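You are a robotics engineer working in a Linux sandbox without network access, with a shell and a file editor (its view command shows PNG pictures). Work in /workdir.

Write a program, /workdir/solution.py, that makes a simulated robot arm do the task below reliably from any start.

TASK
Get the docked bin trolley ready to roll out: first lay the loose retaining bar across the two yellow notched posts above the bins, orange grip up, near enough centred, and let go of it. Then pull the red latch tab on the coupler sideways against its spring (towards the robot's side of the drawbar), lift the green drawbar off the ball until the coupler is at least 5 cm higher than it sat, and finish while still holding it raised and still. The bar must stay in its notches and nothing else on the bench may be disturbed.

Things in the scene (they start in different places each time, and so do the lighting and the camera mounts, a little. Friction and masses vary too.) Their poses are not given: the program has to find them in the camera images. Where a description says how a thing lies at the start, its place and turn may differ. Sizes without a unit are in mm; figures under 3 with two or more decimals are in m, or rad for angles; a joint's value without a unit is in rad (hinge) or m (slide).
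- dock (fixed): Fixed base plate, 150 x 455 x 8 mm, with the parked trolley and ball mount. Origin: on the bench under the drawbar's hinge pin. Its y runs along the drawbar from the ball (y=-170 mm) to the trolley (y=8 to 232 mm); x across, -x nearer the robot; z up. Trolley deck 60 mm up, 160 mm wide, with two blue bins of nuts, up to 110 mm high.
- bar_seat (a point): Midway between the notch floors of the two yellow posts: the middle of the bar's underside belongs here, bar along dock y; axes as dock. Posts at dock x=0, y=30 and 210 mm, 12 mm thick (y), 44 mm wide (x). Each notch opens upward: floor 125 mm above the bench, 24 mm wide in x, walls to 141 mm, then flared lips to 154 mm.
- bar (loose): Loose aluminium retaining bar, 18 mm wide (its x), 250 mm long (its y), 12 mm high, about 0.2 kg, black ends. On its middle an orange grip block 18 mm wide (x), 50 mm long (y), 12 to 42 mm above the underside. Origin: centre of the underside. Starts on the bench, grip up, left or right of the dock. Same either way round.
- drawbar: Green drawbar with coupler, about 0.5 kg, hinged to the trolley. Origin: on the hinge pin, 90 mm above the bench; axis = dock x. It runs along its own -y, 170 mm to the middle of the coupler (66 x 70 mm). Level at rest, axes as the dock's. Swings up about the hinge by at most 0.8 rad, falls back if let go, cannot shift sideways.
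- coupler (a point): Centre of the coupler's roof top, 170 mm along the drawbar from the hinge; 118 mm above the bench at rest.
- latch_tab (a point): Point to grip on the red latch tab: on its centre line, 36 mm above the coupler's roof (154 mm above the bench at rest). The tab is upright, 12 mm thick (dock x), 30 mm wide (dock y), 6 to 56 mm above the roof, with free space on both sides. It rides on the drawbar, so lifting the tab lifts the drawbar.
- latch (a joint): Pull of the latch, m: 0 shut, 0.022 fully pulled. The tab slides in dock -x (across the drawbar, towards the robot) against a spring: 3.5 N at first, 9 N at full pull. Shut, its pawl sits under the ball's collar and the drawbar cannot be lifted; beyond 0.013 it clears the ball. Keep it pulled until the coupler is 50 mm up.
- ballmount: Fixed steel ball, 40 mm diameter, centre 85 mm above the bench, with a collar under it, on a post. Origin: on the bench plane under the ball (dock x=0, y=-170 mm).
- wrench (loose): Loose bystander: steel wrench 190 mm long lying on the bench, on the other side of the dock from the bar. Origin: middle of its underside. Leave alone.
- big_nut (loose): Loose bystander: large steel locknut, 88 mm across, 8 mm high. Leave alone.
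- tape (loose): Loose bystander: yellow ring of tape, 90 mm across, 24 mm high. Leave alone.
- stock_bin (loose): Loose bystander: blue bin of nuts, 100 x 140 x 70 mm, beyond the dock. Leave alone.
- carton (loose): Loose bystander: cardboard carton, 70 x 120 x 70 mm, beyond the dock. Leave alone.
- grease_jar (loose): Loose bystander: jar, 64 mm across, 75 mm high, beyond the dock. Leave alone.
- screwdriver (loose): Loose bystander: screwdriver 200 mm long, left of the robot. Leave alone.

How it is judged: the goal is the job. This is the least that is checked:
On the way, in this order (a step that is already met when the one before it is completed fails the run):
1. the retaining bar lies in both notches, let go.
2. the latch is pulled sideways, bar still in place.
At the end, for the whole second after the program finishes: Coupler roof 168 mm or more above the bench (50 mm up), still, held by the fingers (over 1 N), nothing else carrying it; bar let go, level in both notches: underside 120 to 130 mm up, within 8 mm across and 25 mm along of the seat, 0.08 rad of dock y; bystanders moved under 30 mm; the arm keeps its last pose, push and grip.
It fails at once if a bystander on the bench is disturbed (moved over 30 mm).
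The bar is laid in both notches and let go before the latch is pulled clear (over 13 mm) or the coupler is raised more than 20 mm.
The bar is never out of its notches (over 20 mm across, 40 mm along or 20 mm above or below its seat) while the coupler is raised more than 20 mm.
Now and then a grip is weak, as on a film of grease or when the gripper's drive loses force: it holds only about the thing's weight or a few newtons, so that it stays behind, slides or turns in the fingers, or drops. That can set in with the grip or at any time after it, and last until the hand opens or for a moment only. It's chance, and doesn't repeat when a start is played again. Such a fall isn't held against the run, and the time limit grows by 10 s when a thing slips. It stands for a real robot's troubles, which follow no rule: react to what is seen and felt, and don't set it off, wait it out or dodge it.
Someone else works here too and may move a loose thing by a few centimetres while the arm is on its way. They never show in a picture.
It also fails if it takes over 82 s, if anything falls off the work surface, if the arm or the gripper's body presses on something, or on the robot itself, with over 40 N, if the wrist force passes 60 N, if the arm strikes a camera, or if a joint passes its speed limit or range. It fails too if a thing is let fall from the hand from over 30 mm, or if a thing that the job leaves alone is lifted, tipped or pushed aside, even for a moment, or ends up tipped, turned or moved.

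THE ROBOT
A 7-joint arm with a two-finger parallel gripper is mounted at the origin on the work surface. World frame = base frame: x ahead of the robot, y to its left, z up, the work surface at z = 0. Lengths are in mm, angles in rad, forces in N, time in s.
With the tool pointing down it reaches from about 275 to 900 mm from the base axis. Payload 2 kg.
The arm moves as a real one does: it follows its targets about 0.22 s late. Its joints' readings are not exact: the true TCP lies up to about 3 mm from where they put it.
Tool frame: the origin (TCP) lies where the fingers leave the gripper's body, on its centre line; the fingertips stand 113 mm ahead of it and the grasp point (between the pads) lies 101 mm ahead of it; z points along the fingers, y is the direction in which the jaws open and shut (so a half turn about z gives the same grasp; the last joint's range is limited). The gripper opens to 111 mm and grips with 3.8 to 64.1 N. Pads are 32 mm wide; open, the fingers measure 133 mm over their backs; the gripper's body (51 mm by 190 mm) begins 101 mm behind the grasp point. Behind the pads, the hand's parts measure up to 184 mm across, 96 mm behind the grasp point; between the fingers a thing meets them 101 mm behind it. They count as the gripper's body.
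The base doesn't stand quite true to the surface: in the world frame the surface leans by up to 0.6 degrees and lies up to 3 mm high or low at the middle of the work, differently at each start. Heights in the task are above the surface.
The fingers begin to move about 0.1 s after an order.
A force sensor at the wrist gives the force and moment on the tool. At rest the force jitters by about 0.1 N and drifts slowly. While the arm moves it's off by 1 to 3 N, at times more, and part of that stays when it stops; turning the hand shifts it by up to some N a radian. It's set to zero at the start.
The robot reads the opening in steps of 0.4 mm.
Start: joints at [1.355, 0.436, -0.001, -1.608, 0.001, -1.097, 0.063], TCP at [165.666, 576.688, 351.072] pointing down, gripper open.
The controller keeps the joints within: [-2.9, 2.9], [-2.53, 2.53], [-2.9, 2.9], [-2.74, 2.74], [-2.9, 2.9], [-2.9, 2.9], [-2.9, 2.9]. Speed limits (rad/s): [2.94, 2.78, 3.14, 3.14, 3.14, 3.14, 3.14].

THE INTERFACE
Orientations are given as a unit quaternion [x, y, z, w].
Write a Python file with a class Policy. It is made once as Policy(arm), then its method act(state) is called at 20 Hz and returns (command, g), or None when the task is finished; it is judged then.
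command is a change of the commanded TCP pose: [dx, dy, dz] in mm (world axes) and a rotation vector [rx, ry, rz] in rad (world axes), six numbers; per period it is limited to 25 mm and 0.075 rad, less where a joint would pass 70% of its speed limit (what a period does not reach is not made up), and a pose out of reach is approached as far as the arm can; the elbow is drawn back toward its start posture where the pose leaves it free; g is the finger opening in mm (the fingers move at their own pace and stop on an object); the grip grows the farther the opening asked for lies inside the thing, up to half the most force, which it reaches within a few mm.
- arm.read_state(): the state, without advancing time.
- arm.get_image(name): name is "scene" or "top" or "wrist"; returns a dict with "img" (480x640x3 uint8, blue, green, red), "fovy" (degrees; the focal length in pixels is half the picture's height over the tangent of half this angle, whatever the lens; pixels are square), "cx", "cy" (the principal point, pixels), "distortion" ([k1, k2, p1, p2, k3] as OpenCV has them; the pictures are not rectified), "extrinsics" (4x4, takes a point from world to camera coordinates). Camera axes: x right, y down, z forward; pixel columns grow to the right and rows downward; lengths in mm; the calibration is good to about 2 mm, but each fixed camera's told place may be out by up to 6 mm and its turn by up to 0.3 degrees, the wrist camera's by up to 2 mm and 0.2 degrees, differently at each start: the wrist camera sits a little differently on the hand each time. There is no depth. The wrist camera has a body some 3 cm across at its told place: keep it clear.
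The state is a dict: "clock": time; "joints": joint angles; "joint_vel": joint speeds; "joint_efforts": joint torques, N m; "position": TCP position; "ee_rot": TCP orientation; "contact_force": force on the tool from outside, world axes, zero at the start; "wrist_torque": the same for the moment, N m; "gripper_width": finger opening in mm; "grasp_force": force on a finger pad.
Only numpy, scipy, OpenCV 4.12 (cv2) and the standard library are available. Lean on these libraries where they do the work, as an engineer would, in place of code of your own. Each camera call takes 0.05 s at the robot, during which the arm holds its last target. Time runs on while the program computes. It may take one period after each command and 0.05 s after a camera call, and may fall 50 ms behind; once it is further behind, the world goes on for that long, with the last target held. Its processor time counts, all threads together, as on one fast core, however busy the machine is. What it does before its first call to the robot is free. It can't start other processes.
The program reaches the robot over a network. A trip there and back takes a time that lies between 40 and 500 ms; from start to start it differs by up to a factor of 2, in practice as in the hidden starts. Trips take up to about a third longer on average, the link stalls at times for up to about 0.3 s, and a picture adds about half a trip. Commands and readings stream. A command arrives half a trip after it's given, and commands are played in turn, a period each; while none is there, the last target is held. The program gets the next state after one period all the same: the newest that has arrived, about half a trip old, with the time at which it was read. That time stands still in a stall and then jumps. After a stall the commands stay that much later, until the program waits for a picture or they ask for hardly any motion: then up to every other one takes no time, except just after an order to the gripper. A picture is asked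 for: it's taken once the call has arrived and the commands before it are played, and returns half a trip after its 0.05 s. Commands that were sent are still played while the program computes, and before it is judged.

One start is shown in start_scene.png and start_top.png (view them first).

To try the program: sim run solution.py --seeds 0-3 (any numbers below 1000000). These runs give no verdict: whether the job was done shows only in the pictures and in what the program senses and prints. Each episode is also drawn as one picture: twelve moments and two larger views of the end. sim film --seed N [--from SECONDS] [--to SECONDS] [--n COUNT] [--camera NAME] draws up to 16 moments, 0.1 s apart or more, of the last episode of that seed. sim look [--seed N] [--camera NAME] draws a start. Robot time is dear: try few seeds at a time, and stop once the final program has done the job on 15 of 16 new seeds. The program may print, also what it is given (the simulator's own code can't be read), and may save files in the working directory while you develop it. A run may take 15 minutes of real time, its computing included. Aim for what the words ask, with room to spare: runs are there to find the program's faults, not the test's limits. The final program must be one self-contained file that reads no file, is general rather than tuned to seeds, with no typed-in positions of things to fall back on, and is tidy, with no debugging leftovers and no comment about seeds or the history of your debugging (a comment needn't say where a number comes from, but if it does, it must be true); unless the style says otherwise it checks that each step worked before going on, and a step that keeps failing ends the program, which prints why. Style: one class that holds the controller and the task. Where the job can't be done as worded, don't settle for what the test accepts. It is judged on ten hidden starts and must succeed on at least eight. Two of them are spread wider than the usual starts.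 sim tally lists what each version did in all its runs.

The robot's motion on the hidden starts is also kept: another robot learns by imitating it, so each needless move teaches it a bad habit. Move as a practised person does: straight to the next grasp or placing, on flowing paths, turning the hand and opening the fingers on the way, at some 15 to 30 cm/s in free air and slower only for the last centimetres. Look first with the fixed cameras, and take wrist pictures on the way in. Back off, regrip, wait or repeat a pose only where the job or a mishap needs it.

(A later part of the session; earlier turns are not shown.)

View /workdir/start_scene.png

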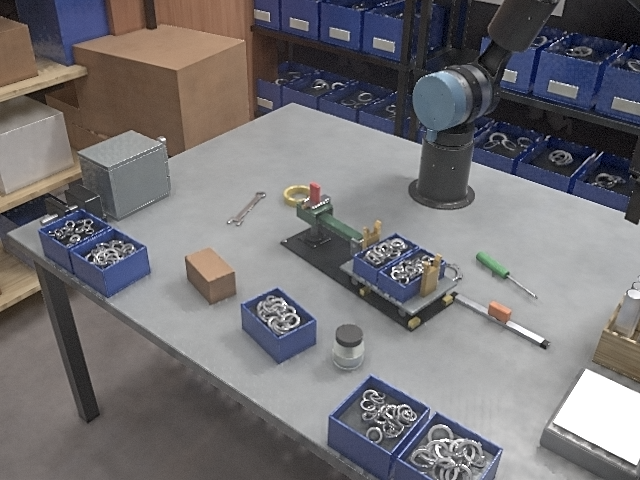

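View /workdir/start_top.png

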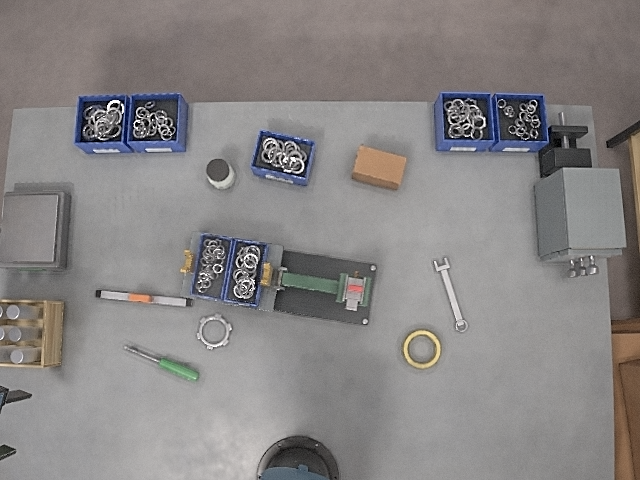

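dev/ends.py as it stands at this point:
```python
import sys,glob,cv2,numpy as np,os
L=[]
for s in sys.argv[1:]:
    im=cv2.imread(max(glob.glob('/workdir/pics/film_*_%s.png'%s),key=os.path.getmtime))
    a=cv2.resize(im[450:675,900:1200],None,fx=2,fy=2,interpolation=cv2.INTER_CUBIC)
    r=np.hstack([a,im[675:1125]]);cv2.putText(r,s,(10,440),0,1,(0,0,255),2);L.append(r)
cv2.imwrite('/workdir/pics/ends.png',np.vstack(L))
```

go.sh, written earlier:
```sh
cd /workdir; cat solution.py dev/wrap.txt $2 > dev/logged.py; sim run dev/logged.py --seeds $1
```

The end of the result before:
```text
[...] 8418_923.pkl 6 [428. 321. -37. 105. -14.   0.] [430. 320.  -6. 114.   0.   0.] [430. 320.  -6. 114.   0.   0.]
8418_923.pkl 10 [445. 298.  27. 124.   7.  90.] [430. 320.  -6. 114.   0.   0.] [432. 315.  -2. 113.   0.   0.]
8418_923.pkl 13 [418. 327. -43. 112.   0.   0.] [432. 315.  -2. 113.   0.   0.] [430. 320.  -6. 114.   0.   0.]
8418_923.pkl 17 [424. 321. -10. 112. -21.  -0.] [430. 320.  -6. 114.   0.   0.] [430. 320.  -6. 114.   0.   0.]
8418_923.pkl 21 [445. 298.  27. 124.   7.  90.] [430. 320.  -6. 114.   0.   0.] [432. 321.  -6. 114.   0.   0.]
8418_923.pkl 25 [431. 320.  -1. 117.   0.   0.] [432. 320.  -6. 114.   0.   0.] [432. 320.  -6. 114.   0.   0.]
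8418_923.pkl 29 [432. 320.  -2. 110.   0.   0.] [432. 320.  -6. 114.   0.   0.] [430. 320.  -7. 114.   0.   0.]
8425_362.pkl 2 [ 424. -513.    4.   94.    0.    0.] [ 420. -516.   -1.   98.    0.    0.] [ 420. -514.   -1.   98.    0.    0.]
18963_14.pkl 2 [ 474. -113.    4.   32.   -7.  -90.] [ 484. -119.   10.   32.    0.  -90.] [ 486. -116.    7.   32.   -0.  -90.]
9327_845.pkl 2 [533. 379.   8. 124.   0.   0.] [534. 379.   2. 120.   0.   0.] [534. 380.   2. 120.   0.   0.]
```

```bash
cd /workdir && awk 'length>120' solution.py; bash dev/go.sh 6 dev/drop.txt | cut -c1-150
```

```text
seed 6: ran (40.91 s, 0.14 s of it while the program computed)
  peaks (forces smoothed over 0.04 s; joint_speed as a share of its limit): {'wrist_N': 15.82, 'joint_speed': 0.49}
  printed:
      0.6 #0 find_dock        [576.1 140.2   0.    9.8   0.    0. ] d [1.1 1.9 0.  0.1 0.  0. ] sup 0.81
      5.1 #1 refine_bar       [ 532.6 -316.1    0.1   39.3    0.     0. ] d [-1.  -1.3  0.1 -0.8  0.   0. ] sup 0.92
       reach [ 532.6 -316.1   27.1] [-50.7   0.    0. ] clear 168
    DROP at 18 [ 533.7 -287.9  144.4   -0.9    0.     0. ]
    The bar slipped out of the fingers.
     10.3 #2 refine_bar       [ 523.5 -292.6    7.3   37.7    0.   -90. ] d [-1.7  1.6 -2.2 -0.   1.1  0. ] sup 0.79
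     12.5 #5 refine_bar       [ 524.2 -288.8    9.5   37.7    0.   -90. ] d [ 0.5  1.2  0.3 -0.   1.1  0. ] sup 0.99
    The bar lies on its side.
       reach [ 496.6 -310.1   25.2] [-142.3    0.   -43. ] clear 185
     21.1 release F [-0.3 -1.1  1.4] grip 7.9 lag [-0.1 -0.1  2.2]
     25.2 #6 refine_bar       [ 411.2 -438.2    0.1   44.5    0.     0. ] d [-0.9 -1.4  0.1  1.8  0.   0. ] sup 0.94
       reach [ 411.2 -438.2   27.1] [-45.5   0.    0. ] clear 262
     31.1 #7 refine_held      [550.9 250.3 185.5  10.7   0.1   0. ] d [-0.5 -0.2  0.   0.   0.   0. ] sup 0.69
     31.1 #7 refine_dock      [579.9 138.5  -0.1   9.7   0.    0. ] d [ 3.5 -2.3 -0.1 -0.1  0.   0. ] sup 0.92
     32.7 release F [-1.1 -0.9 -1.4] grip 11.2 lag [-0.  -0.1  2.6]
     35.2 #8 refine_hinge     [579.3 139.7  89.7   9.7   0.    0. ] d [-0.4  1.3 -0.2  0.   0.   0. ] sup 0.69
       reach [607.  -28.  150.7] [-80.3   0.   -0. ] clear 21
       angle 0.2
     36.6 #9 bar_seen_seated  [580.5 135.4  -1.4   9.7   0.    0. ] d [ 0.  -3.2 -1.3  0.   0.   0. ] sup 0.48
     36.6 #9 bar_seen_seated  [560.3 253.7 125.3   9.7   0.5   0. ] d [-0.  -0.   1.7 -0.   0.5  0. ] sup 0.83
     39.1 up F [11.8 -9.4  3.8] pull 20.2
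       angle 24.3
    end 39.1 /workdir/data/r_1799219562_14.pkl
seed 6 drawn, picture: /workdir/pics/film_53_6.png
1 run
```

```bash
cd /workdir && sim run solution.py --seeds 400-403 | grep -v drawn; python3 dev/ends.py 400 401 402 403
```

View /workdir/pics/ends.png

```text
seed 400: ran (18.87 s)
  peaks (forces smoothed over 0.04 s; joint_speed as a share of its limit): {'wrist_N': 17.41, 'joint_speed': 0.33}
seed 401: ran (20.75 s, 0.12 s of it while the program computed)
  peaks (forces smoothed over 0.04 s; joint_speed as a share of its limit): {'wrist_N': 15.81, 'joint_speed': 0.3}; upsets: ['bar was moved 19 mm at 4.6 s']
seed 402: ran (18.33 s)
  peaks (forces smoothed over 0.04 s; joint_speed as a share of its limit): {'wrist_N': 15.7, 'joint_speed': 0.25}; upsets: ['bar was moved 20 mm at 2.1 s']
seed 403: ran (21.48 s)
  peaks (forces smoothed over 0.04 s; joint_speed as a share of its limit): {'wrist_N': 13.65, 'joint_speed': 0.25}; upsets: ['bar was moved 28 mm at 4.6 s']
4 run
```

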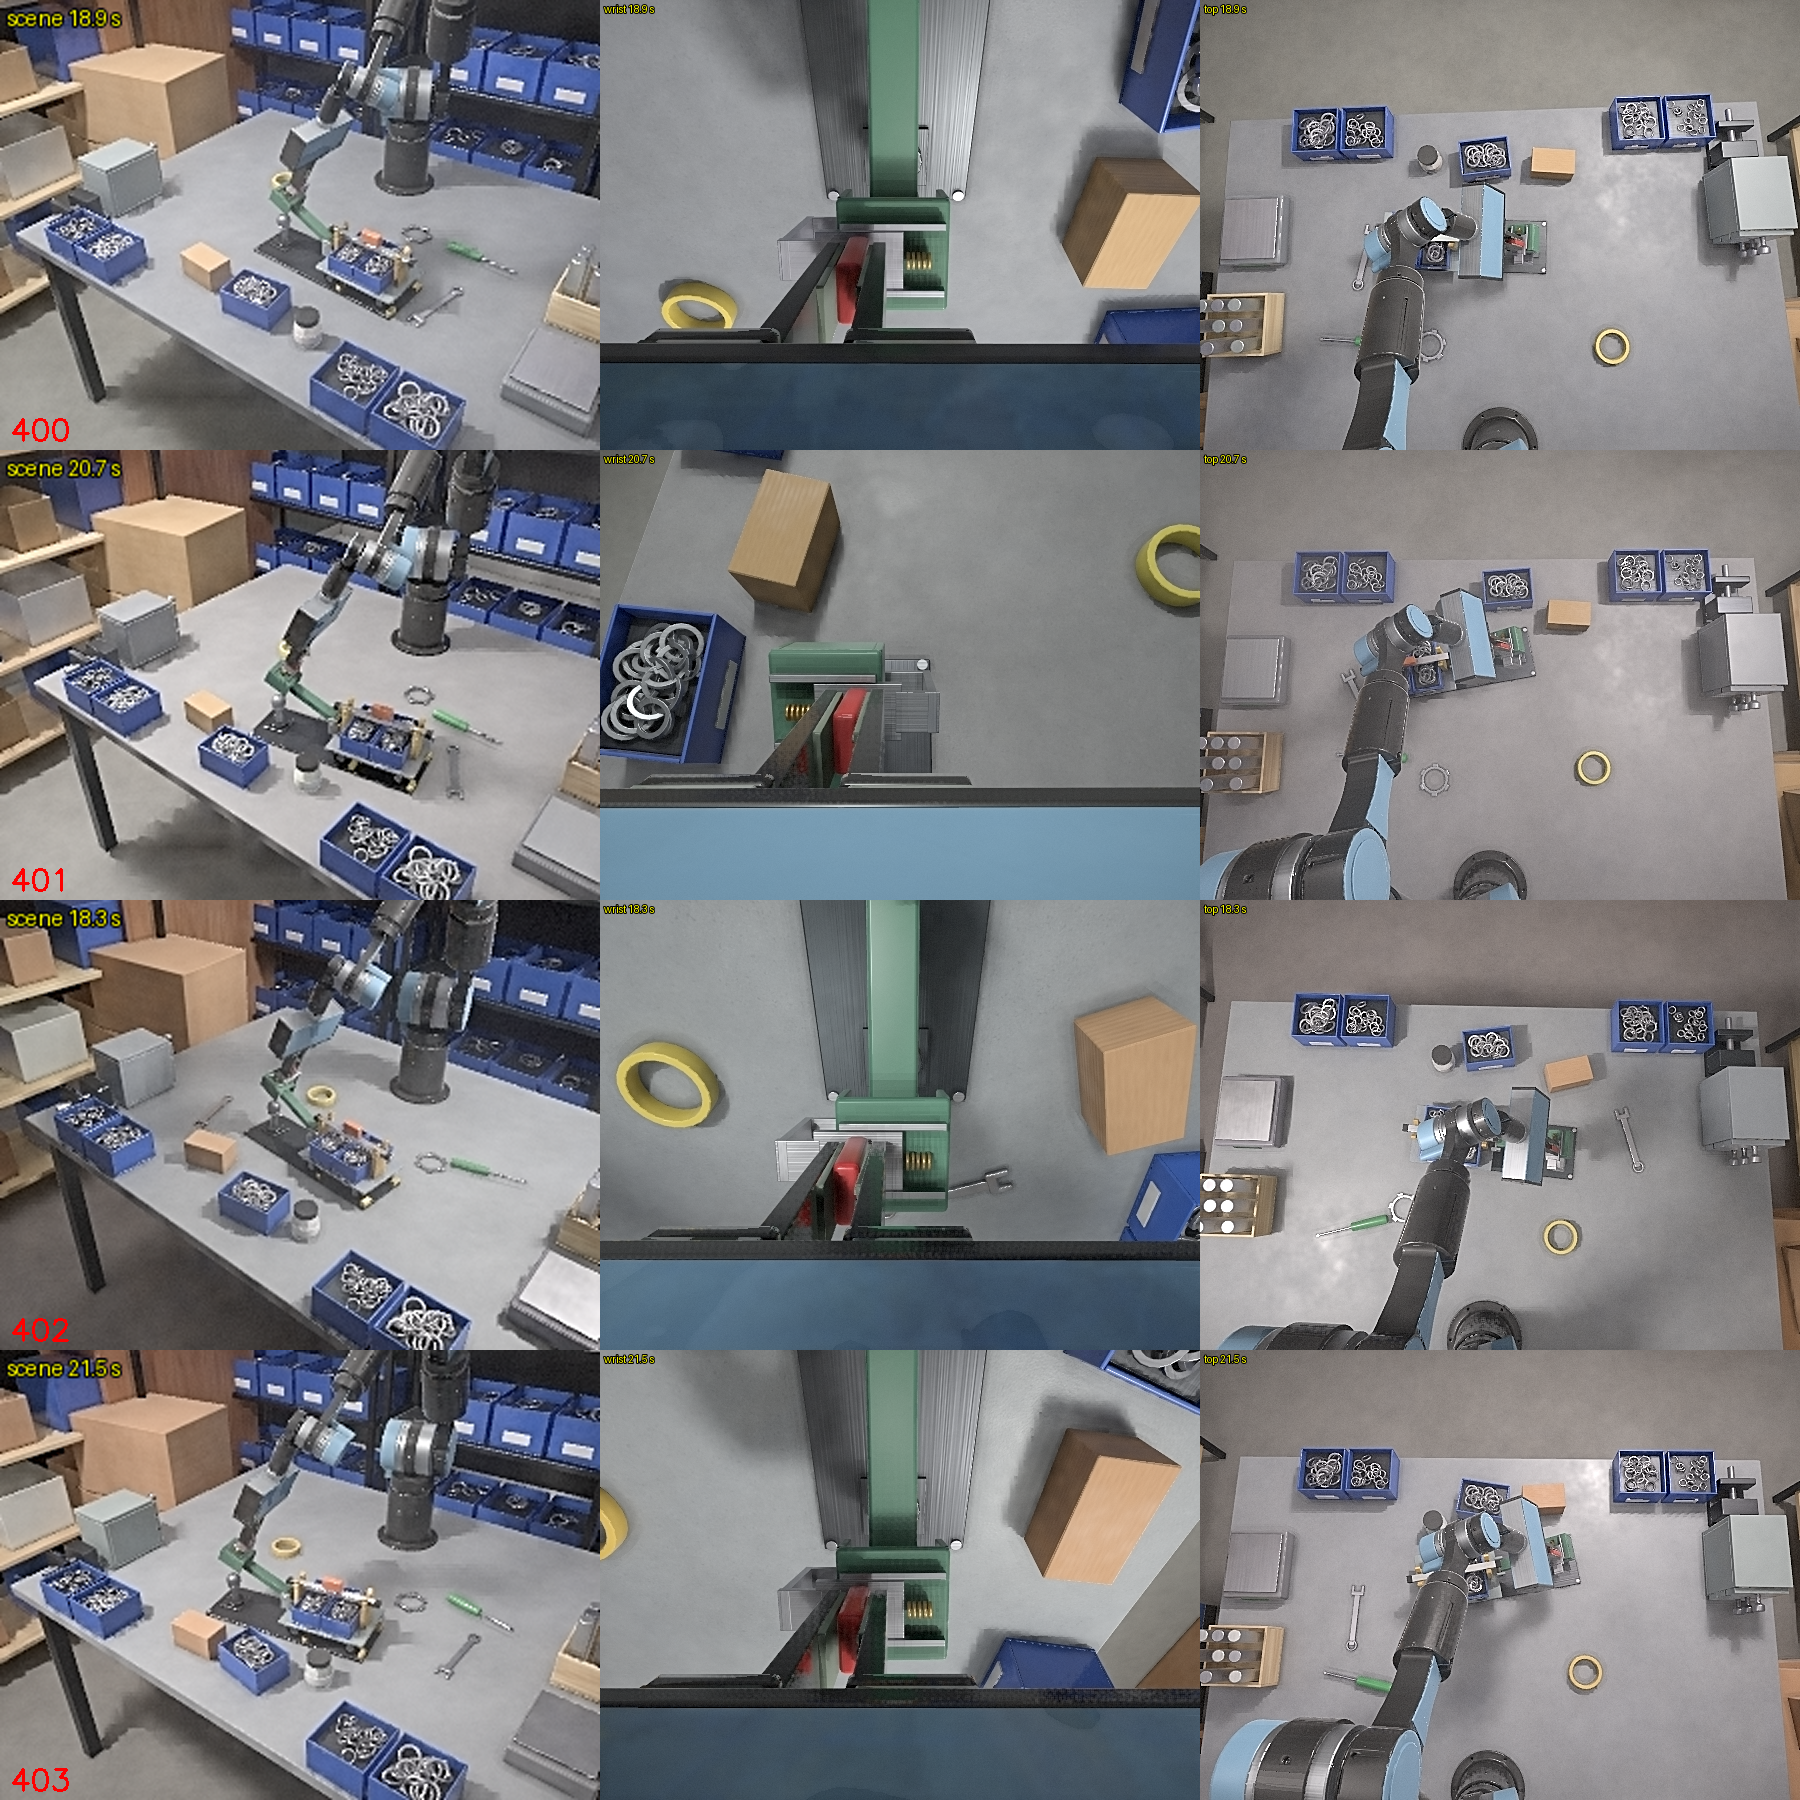

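```bash
cd /workdir && sim run solution.py --seeds 404-407 | grep -v drawn; python3 dev/ends.py 404 405 406 407
```

View /workdir/pics/ends.png

```text
seed 404: ran (24.74 s, 0.09 s of it while the program computed)
  peaks (forces smoothed over 0.04 s; joint_speed as a share of its limit): {'wrist_N': 18.35, 'joint_speed': 0.28}; upsets: ['bar was moved 27 mm at 4.1 s']
  printed:
    The bar slipped out of the fingers.
seed 405: ran (20.42 s)
  peaks (forces smoothed over 0.04 s; joint_speed as a share of its limit): {'wrist_N': 16.17, 'joint_speed': 0.31}
seed 406: ran (17.71 s)
  peaks (forces smoothed over 0.04 s; joint_speed as a share of its limit): {'wrist_N': 13.83, 'joint_speed': 0.23}
seed 407: ran (19.86 s)
  peaks (forces smoothed over 0.04 s; joint_speed as a share of its limit): {'wrist_N': 15.34, 'joint_speed': 0.27}
4 run
```

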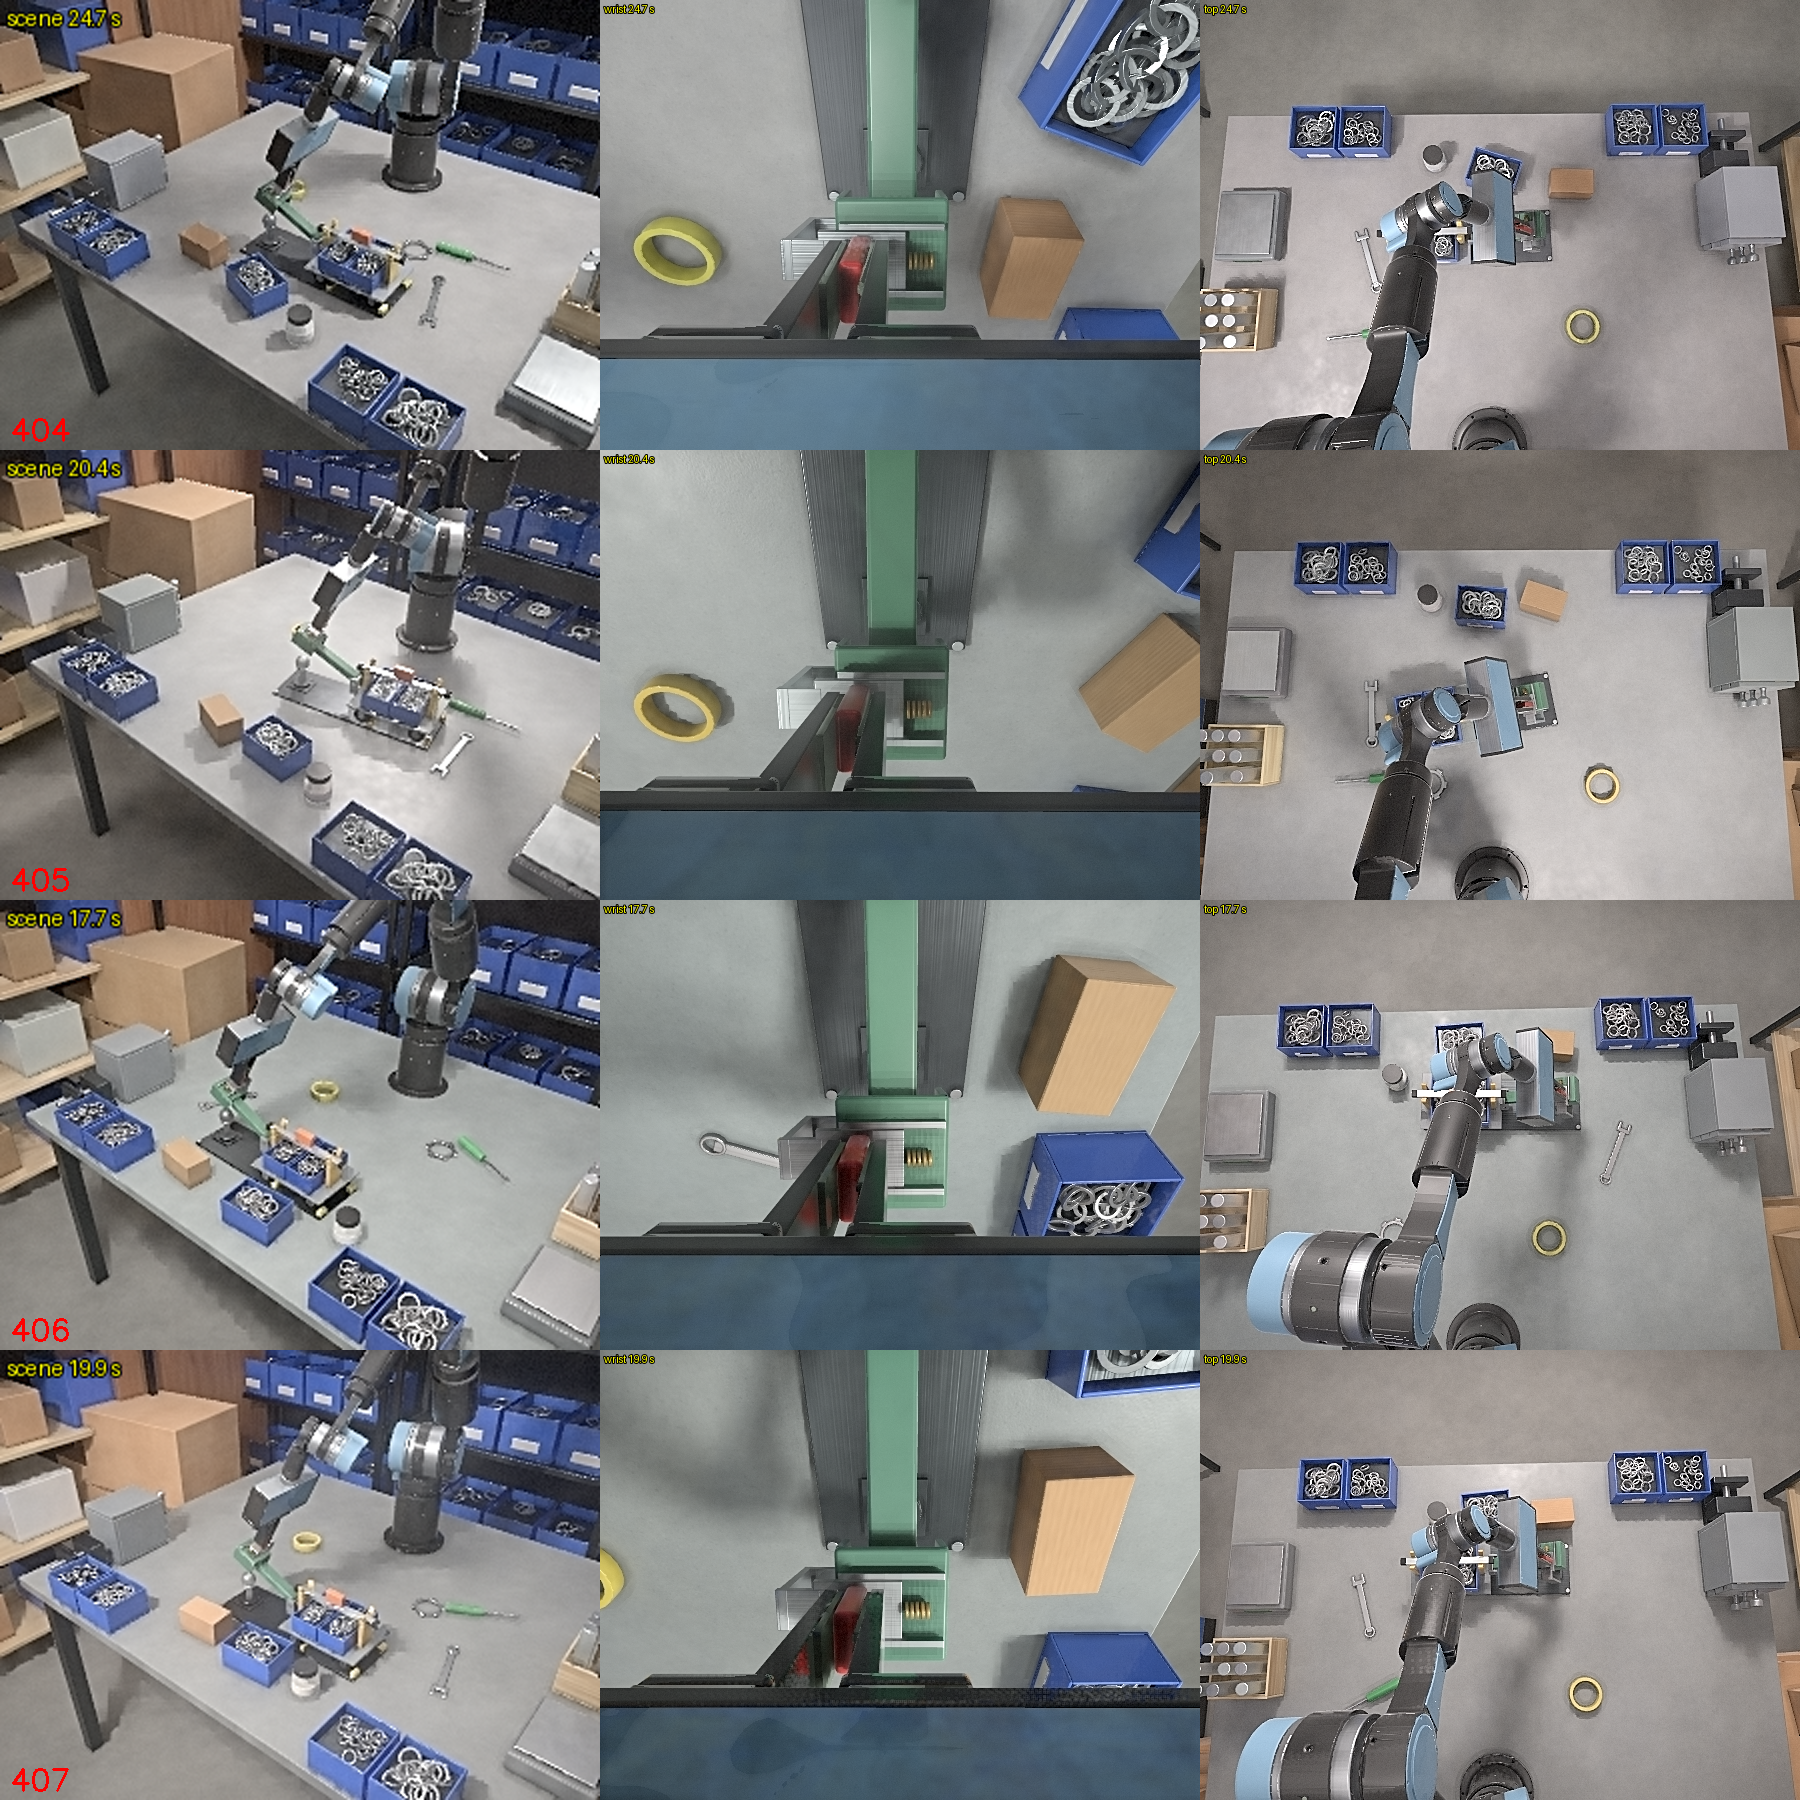

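```bash
cd /workdir && sim run solution.py --seeds 408-411 | grep -v drawn; python3 dev/ends.py 408 409 410 411
```

View /workdir/pics/ends.png

```text
seed 408: ran (19.58 s)
  peaks (forces smoothed over 0.04 s; joint_speed as a share of its limit): {'wrist_N': 23.86, 'joint_speed': 0.27}; upsets: ['bar was moved 26 mm at 4.2 s']
seed 409: ran (19.62 s, 0.07 s of it while the program computed)
  peaks (forces smoothed over 0.04 s; joint_speed as a share of its limit): {'wrist_N': 15.71, 'joint_speed': 0.26}
seed 410: ran (19.45 s, 0.05 s of it while the program computed)
  peaks (forces smoothed over 0.04 s; joint_speed as a share of its limit): {'wrist_N': 17.28, 'joint_speed': 0.29}
seed 411: ran (19.89 s)
  peaks (forces smoothed over 0.04 s; joint_speed as a share of its limit): {'wrist_N': 15.15, 'joint_speed': 0.27}; upsets: ['bar was moved 29 mm at 4.8 s']
4 run
```

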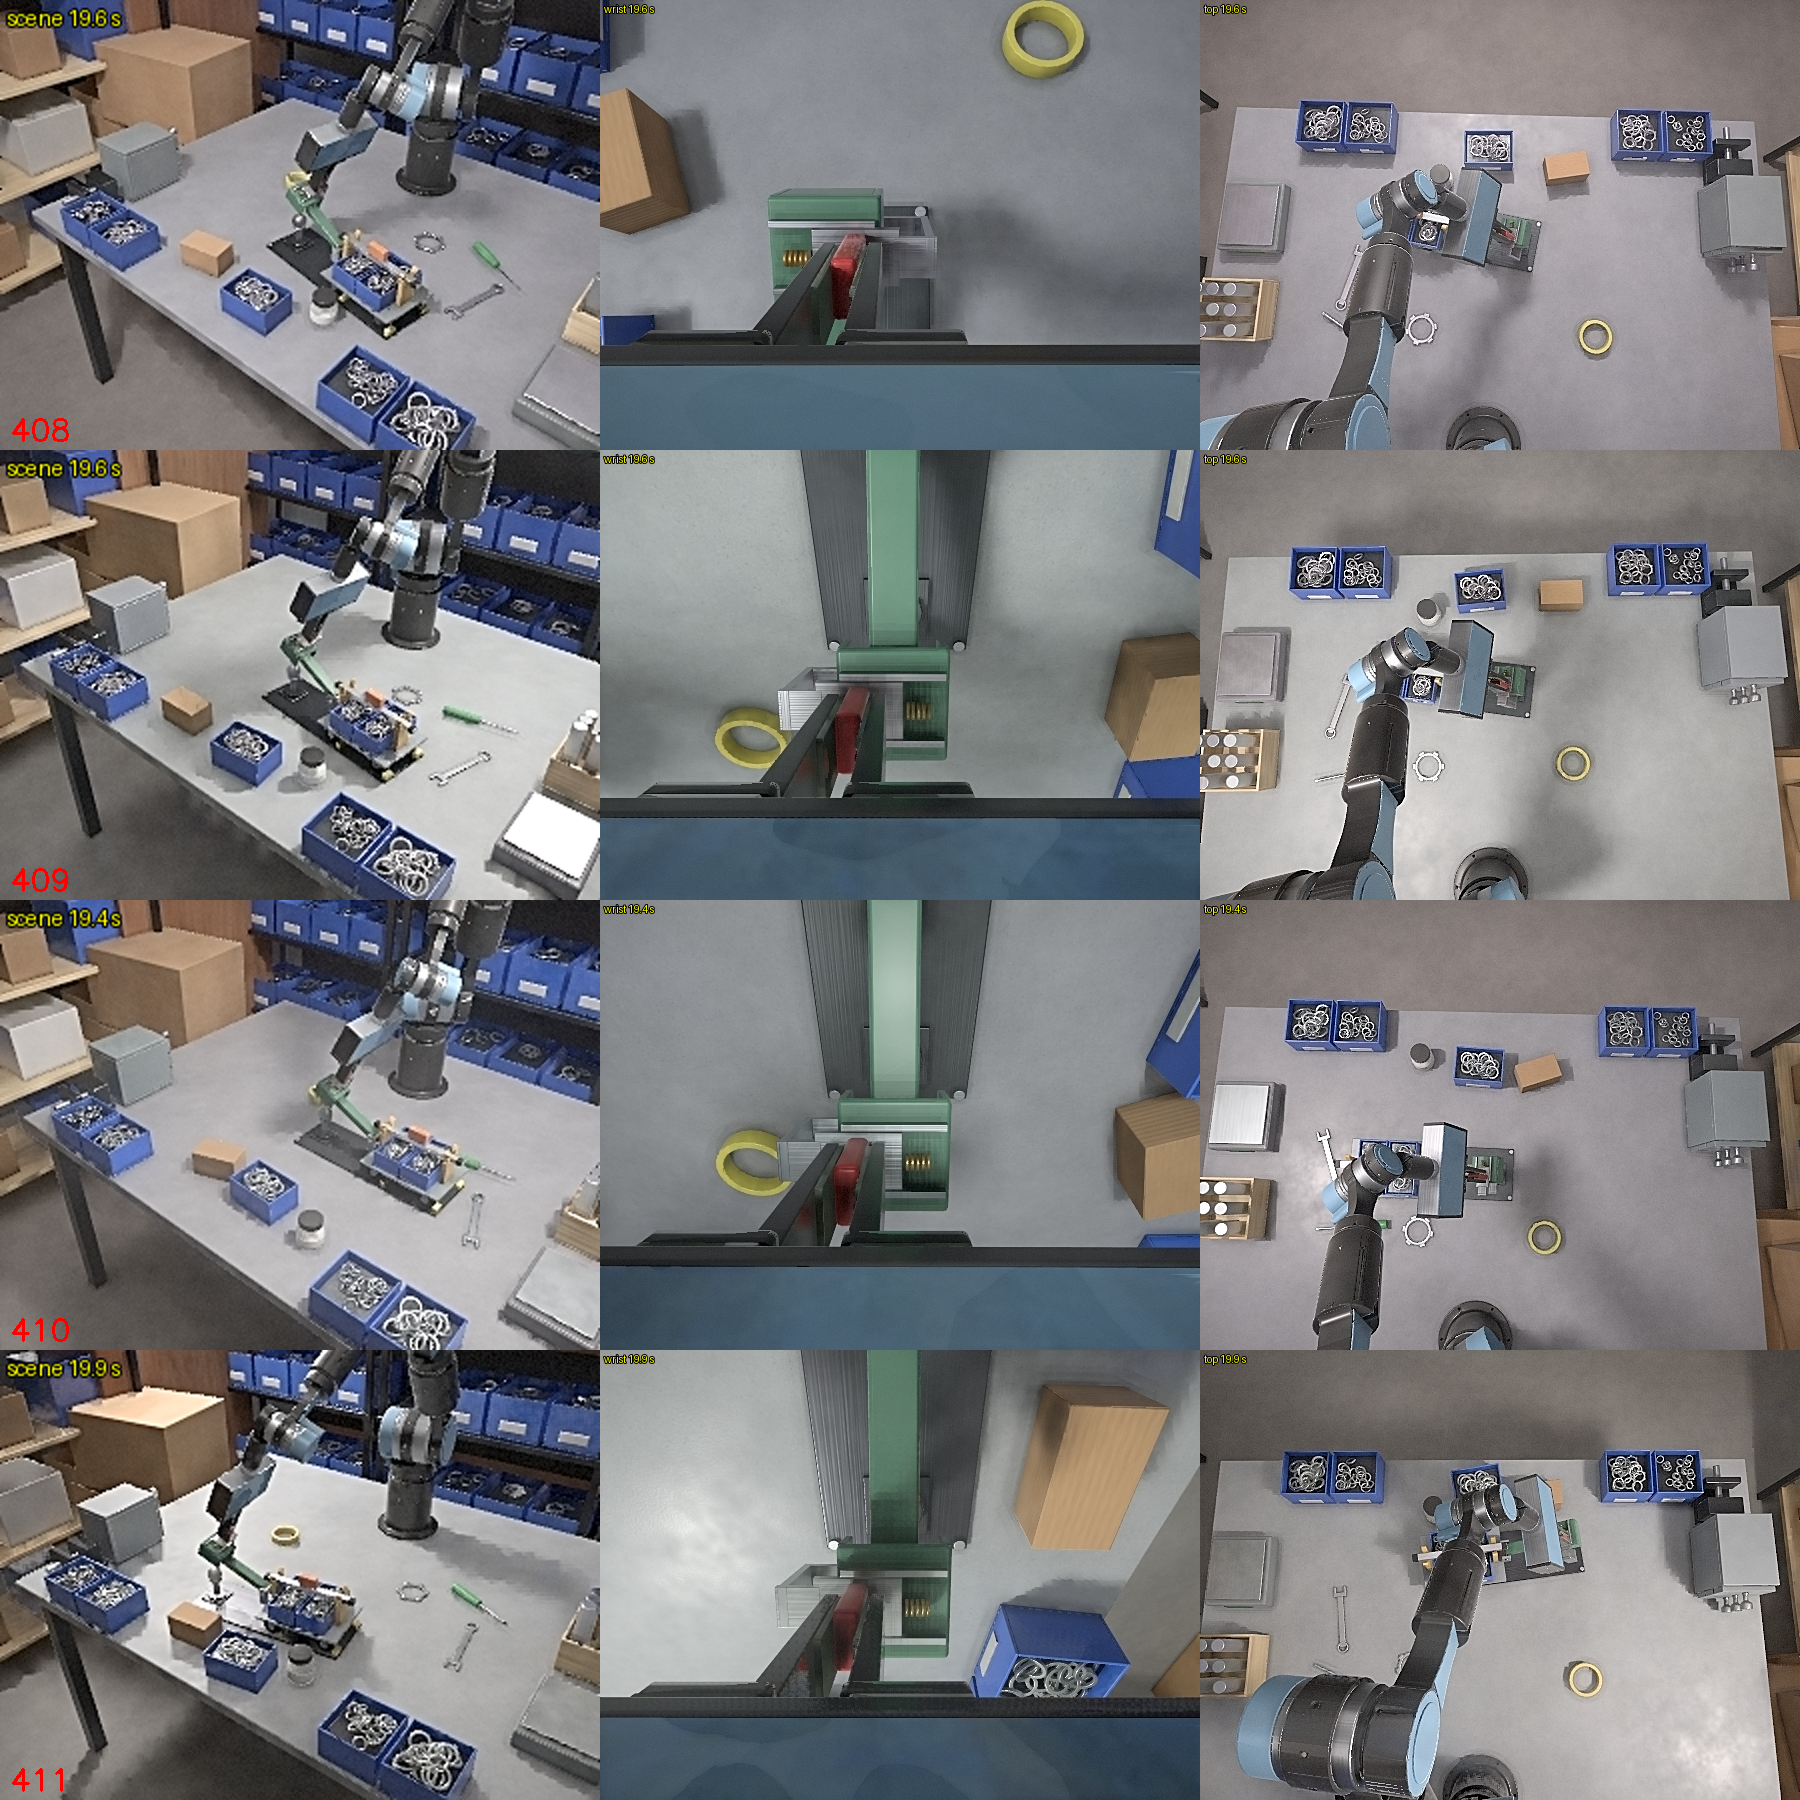

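```bash
cd /workdir && sim film --seed 408 --from 9.5 --to 19.5 --n 16 --camera wrist; cp $(ls -t pics/part_*_408.png | head -1) pics/t.png; sim run solution.py --seeds 412-415 | grep -v drawn; python3 dev/ends.py 412 413 414 415; sim tally | tail -3
```

View /workdir/pics/t.png

View /workdir/pics/ends.png

```text
picture: /workdir/pics/part_4_408.png
seed 412: ran (17.64 s)
  peaks (forces smoothed over 0.04 s; joint_speed as a share of its limit): {'wrist_N': 21.67, 'joint_speed': 0.2}
seed 413: ran (17.02 s)
  peaks (forces smoothed over 0.04 s; joint_speed as a share of its limit): {'wrist_N': 15.69, 'joint_speed': 0.45}; upsets: ['bar was moved 29 mm at 2.4 s']
seed 414: ran (22.28 s)
  peaks (forces smoothed over 0.04 s; joint_speed as a share of its limit): {'wrist_N': 14.59, 'joint_speed': 0.3}
seed 415: ran (17.96 s, 0.05 s of it while the program computed)
  peaks (forces smoothed over 0.04 s; joint_speed as a share of its limit): {'wrist_N': 22.86, 'joint_speed': 0.27}
4 run
version 16, dev/logged.py: 1 runs, on seeds 306; peak wrist force 16 N, highest fall 0 mm, largest shift of a thing to be left alone 0 mm
version 17, dev/logged.py: 1 runs, on seeds 6; peak wrist force 16 N, highest fall 61 mm, largest shift of a thing to be left alone 0 mm
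version 18, solution.py as it stands: 16 runs, on seeds 400-415; peak wrist force 24 N, highest fall 0 mm, largest shift of a thing to be left alone 0 mm
```

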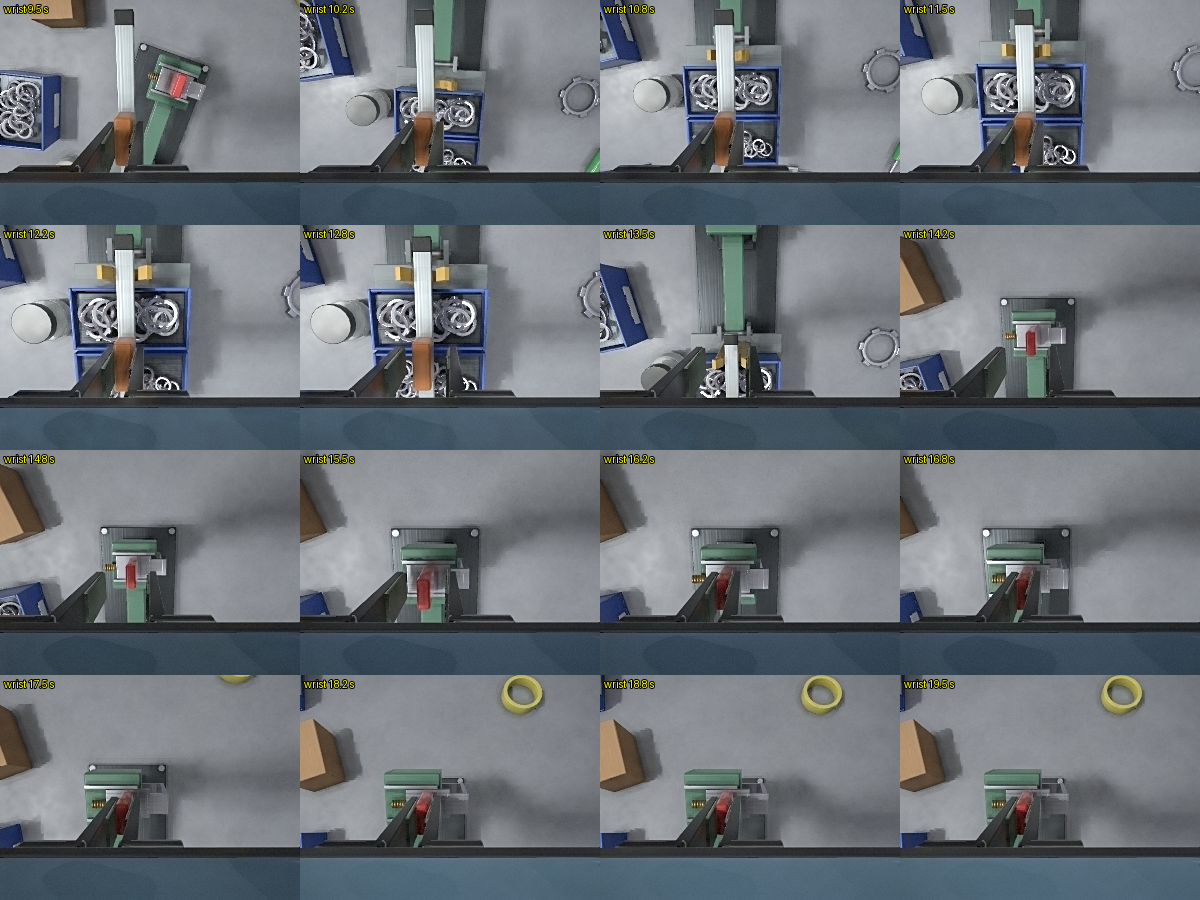

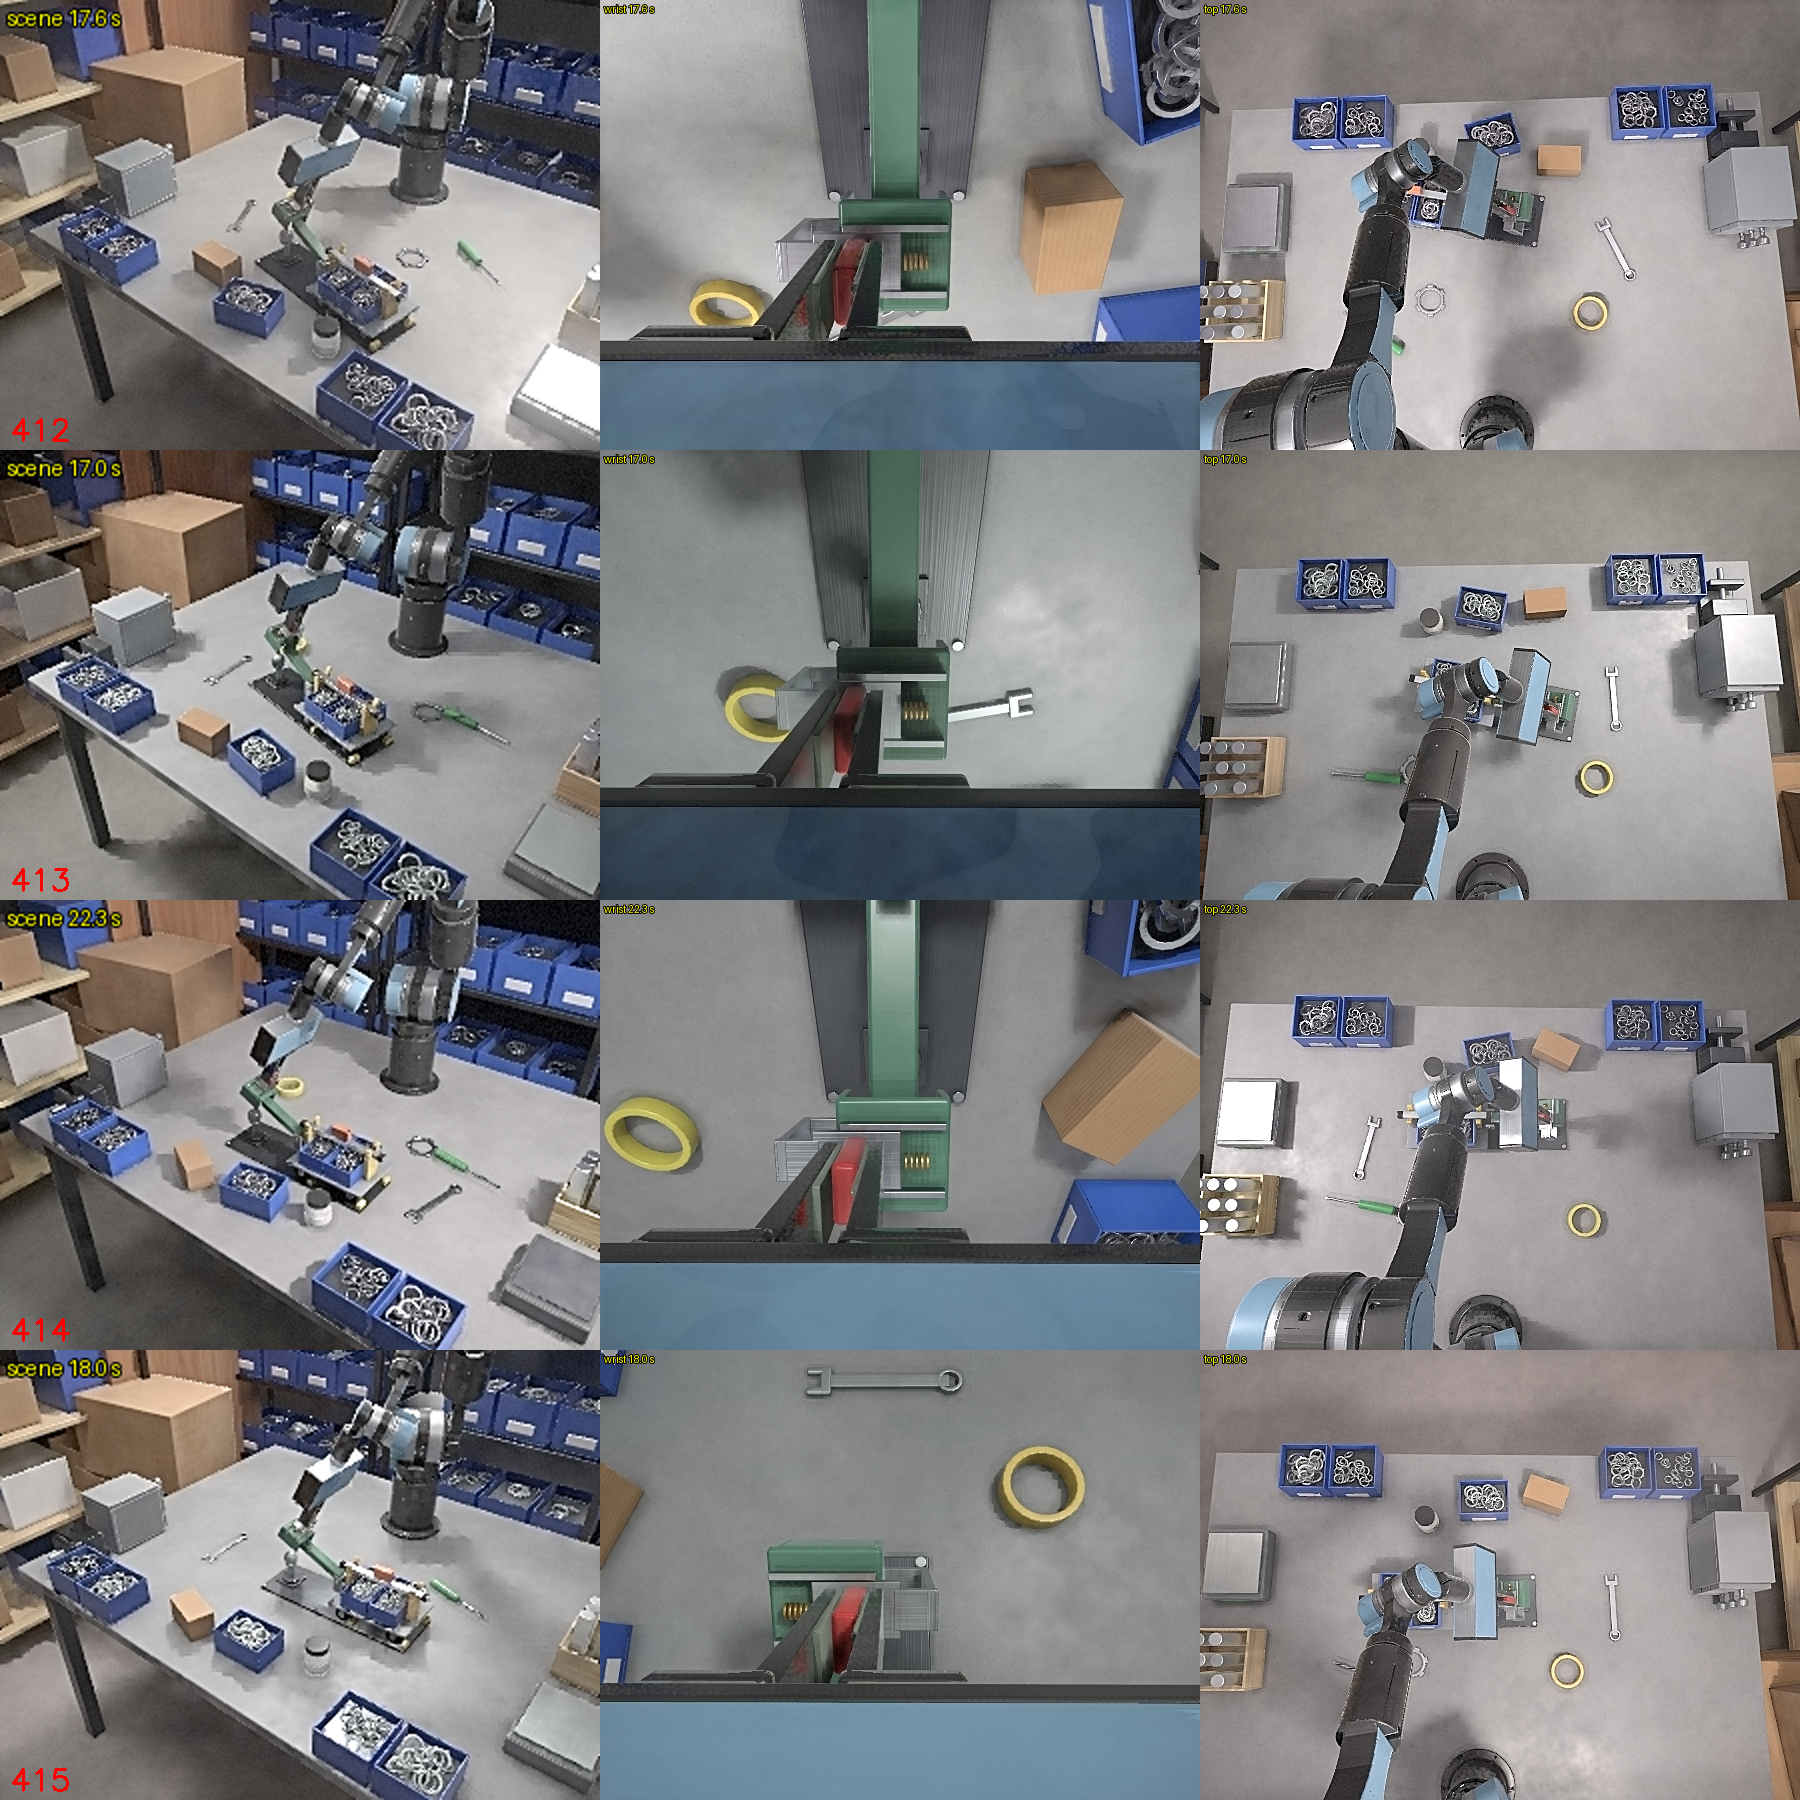

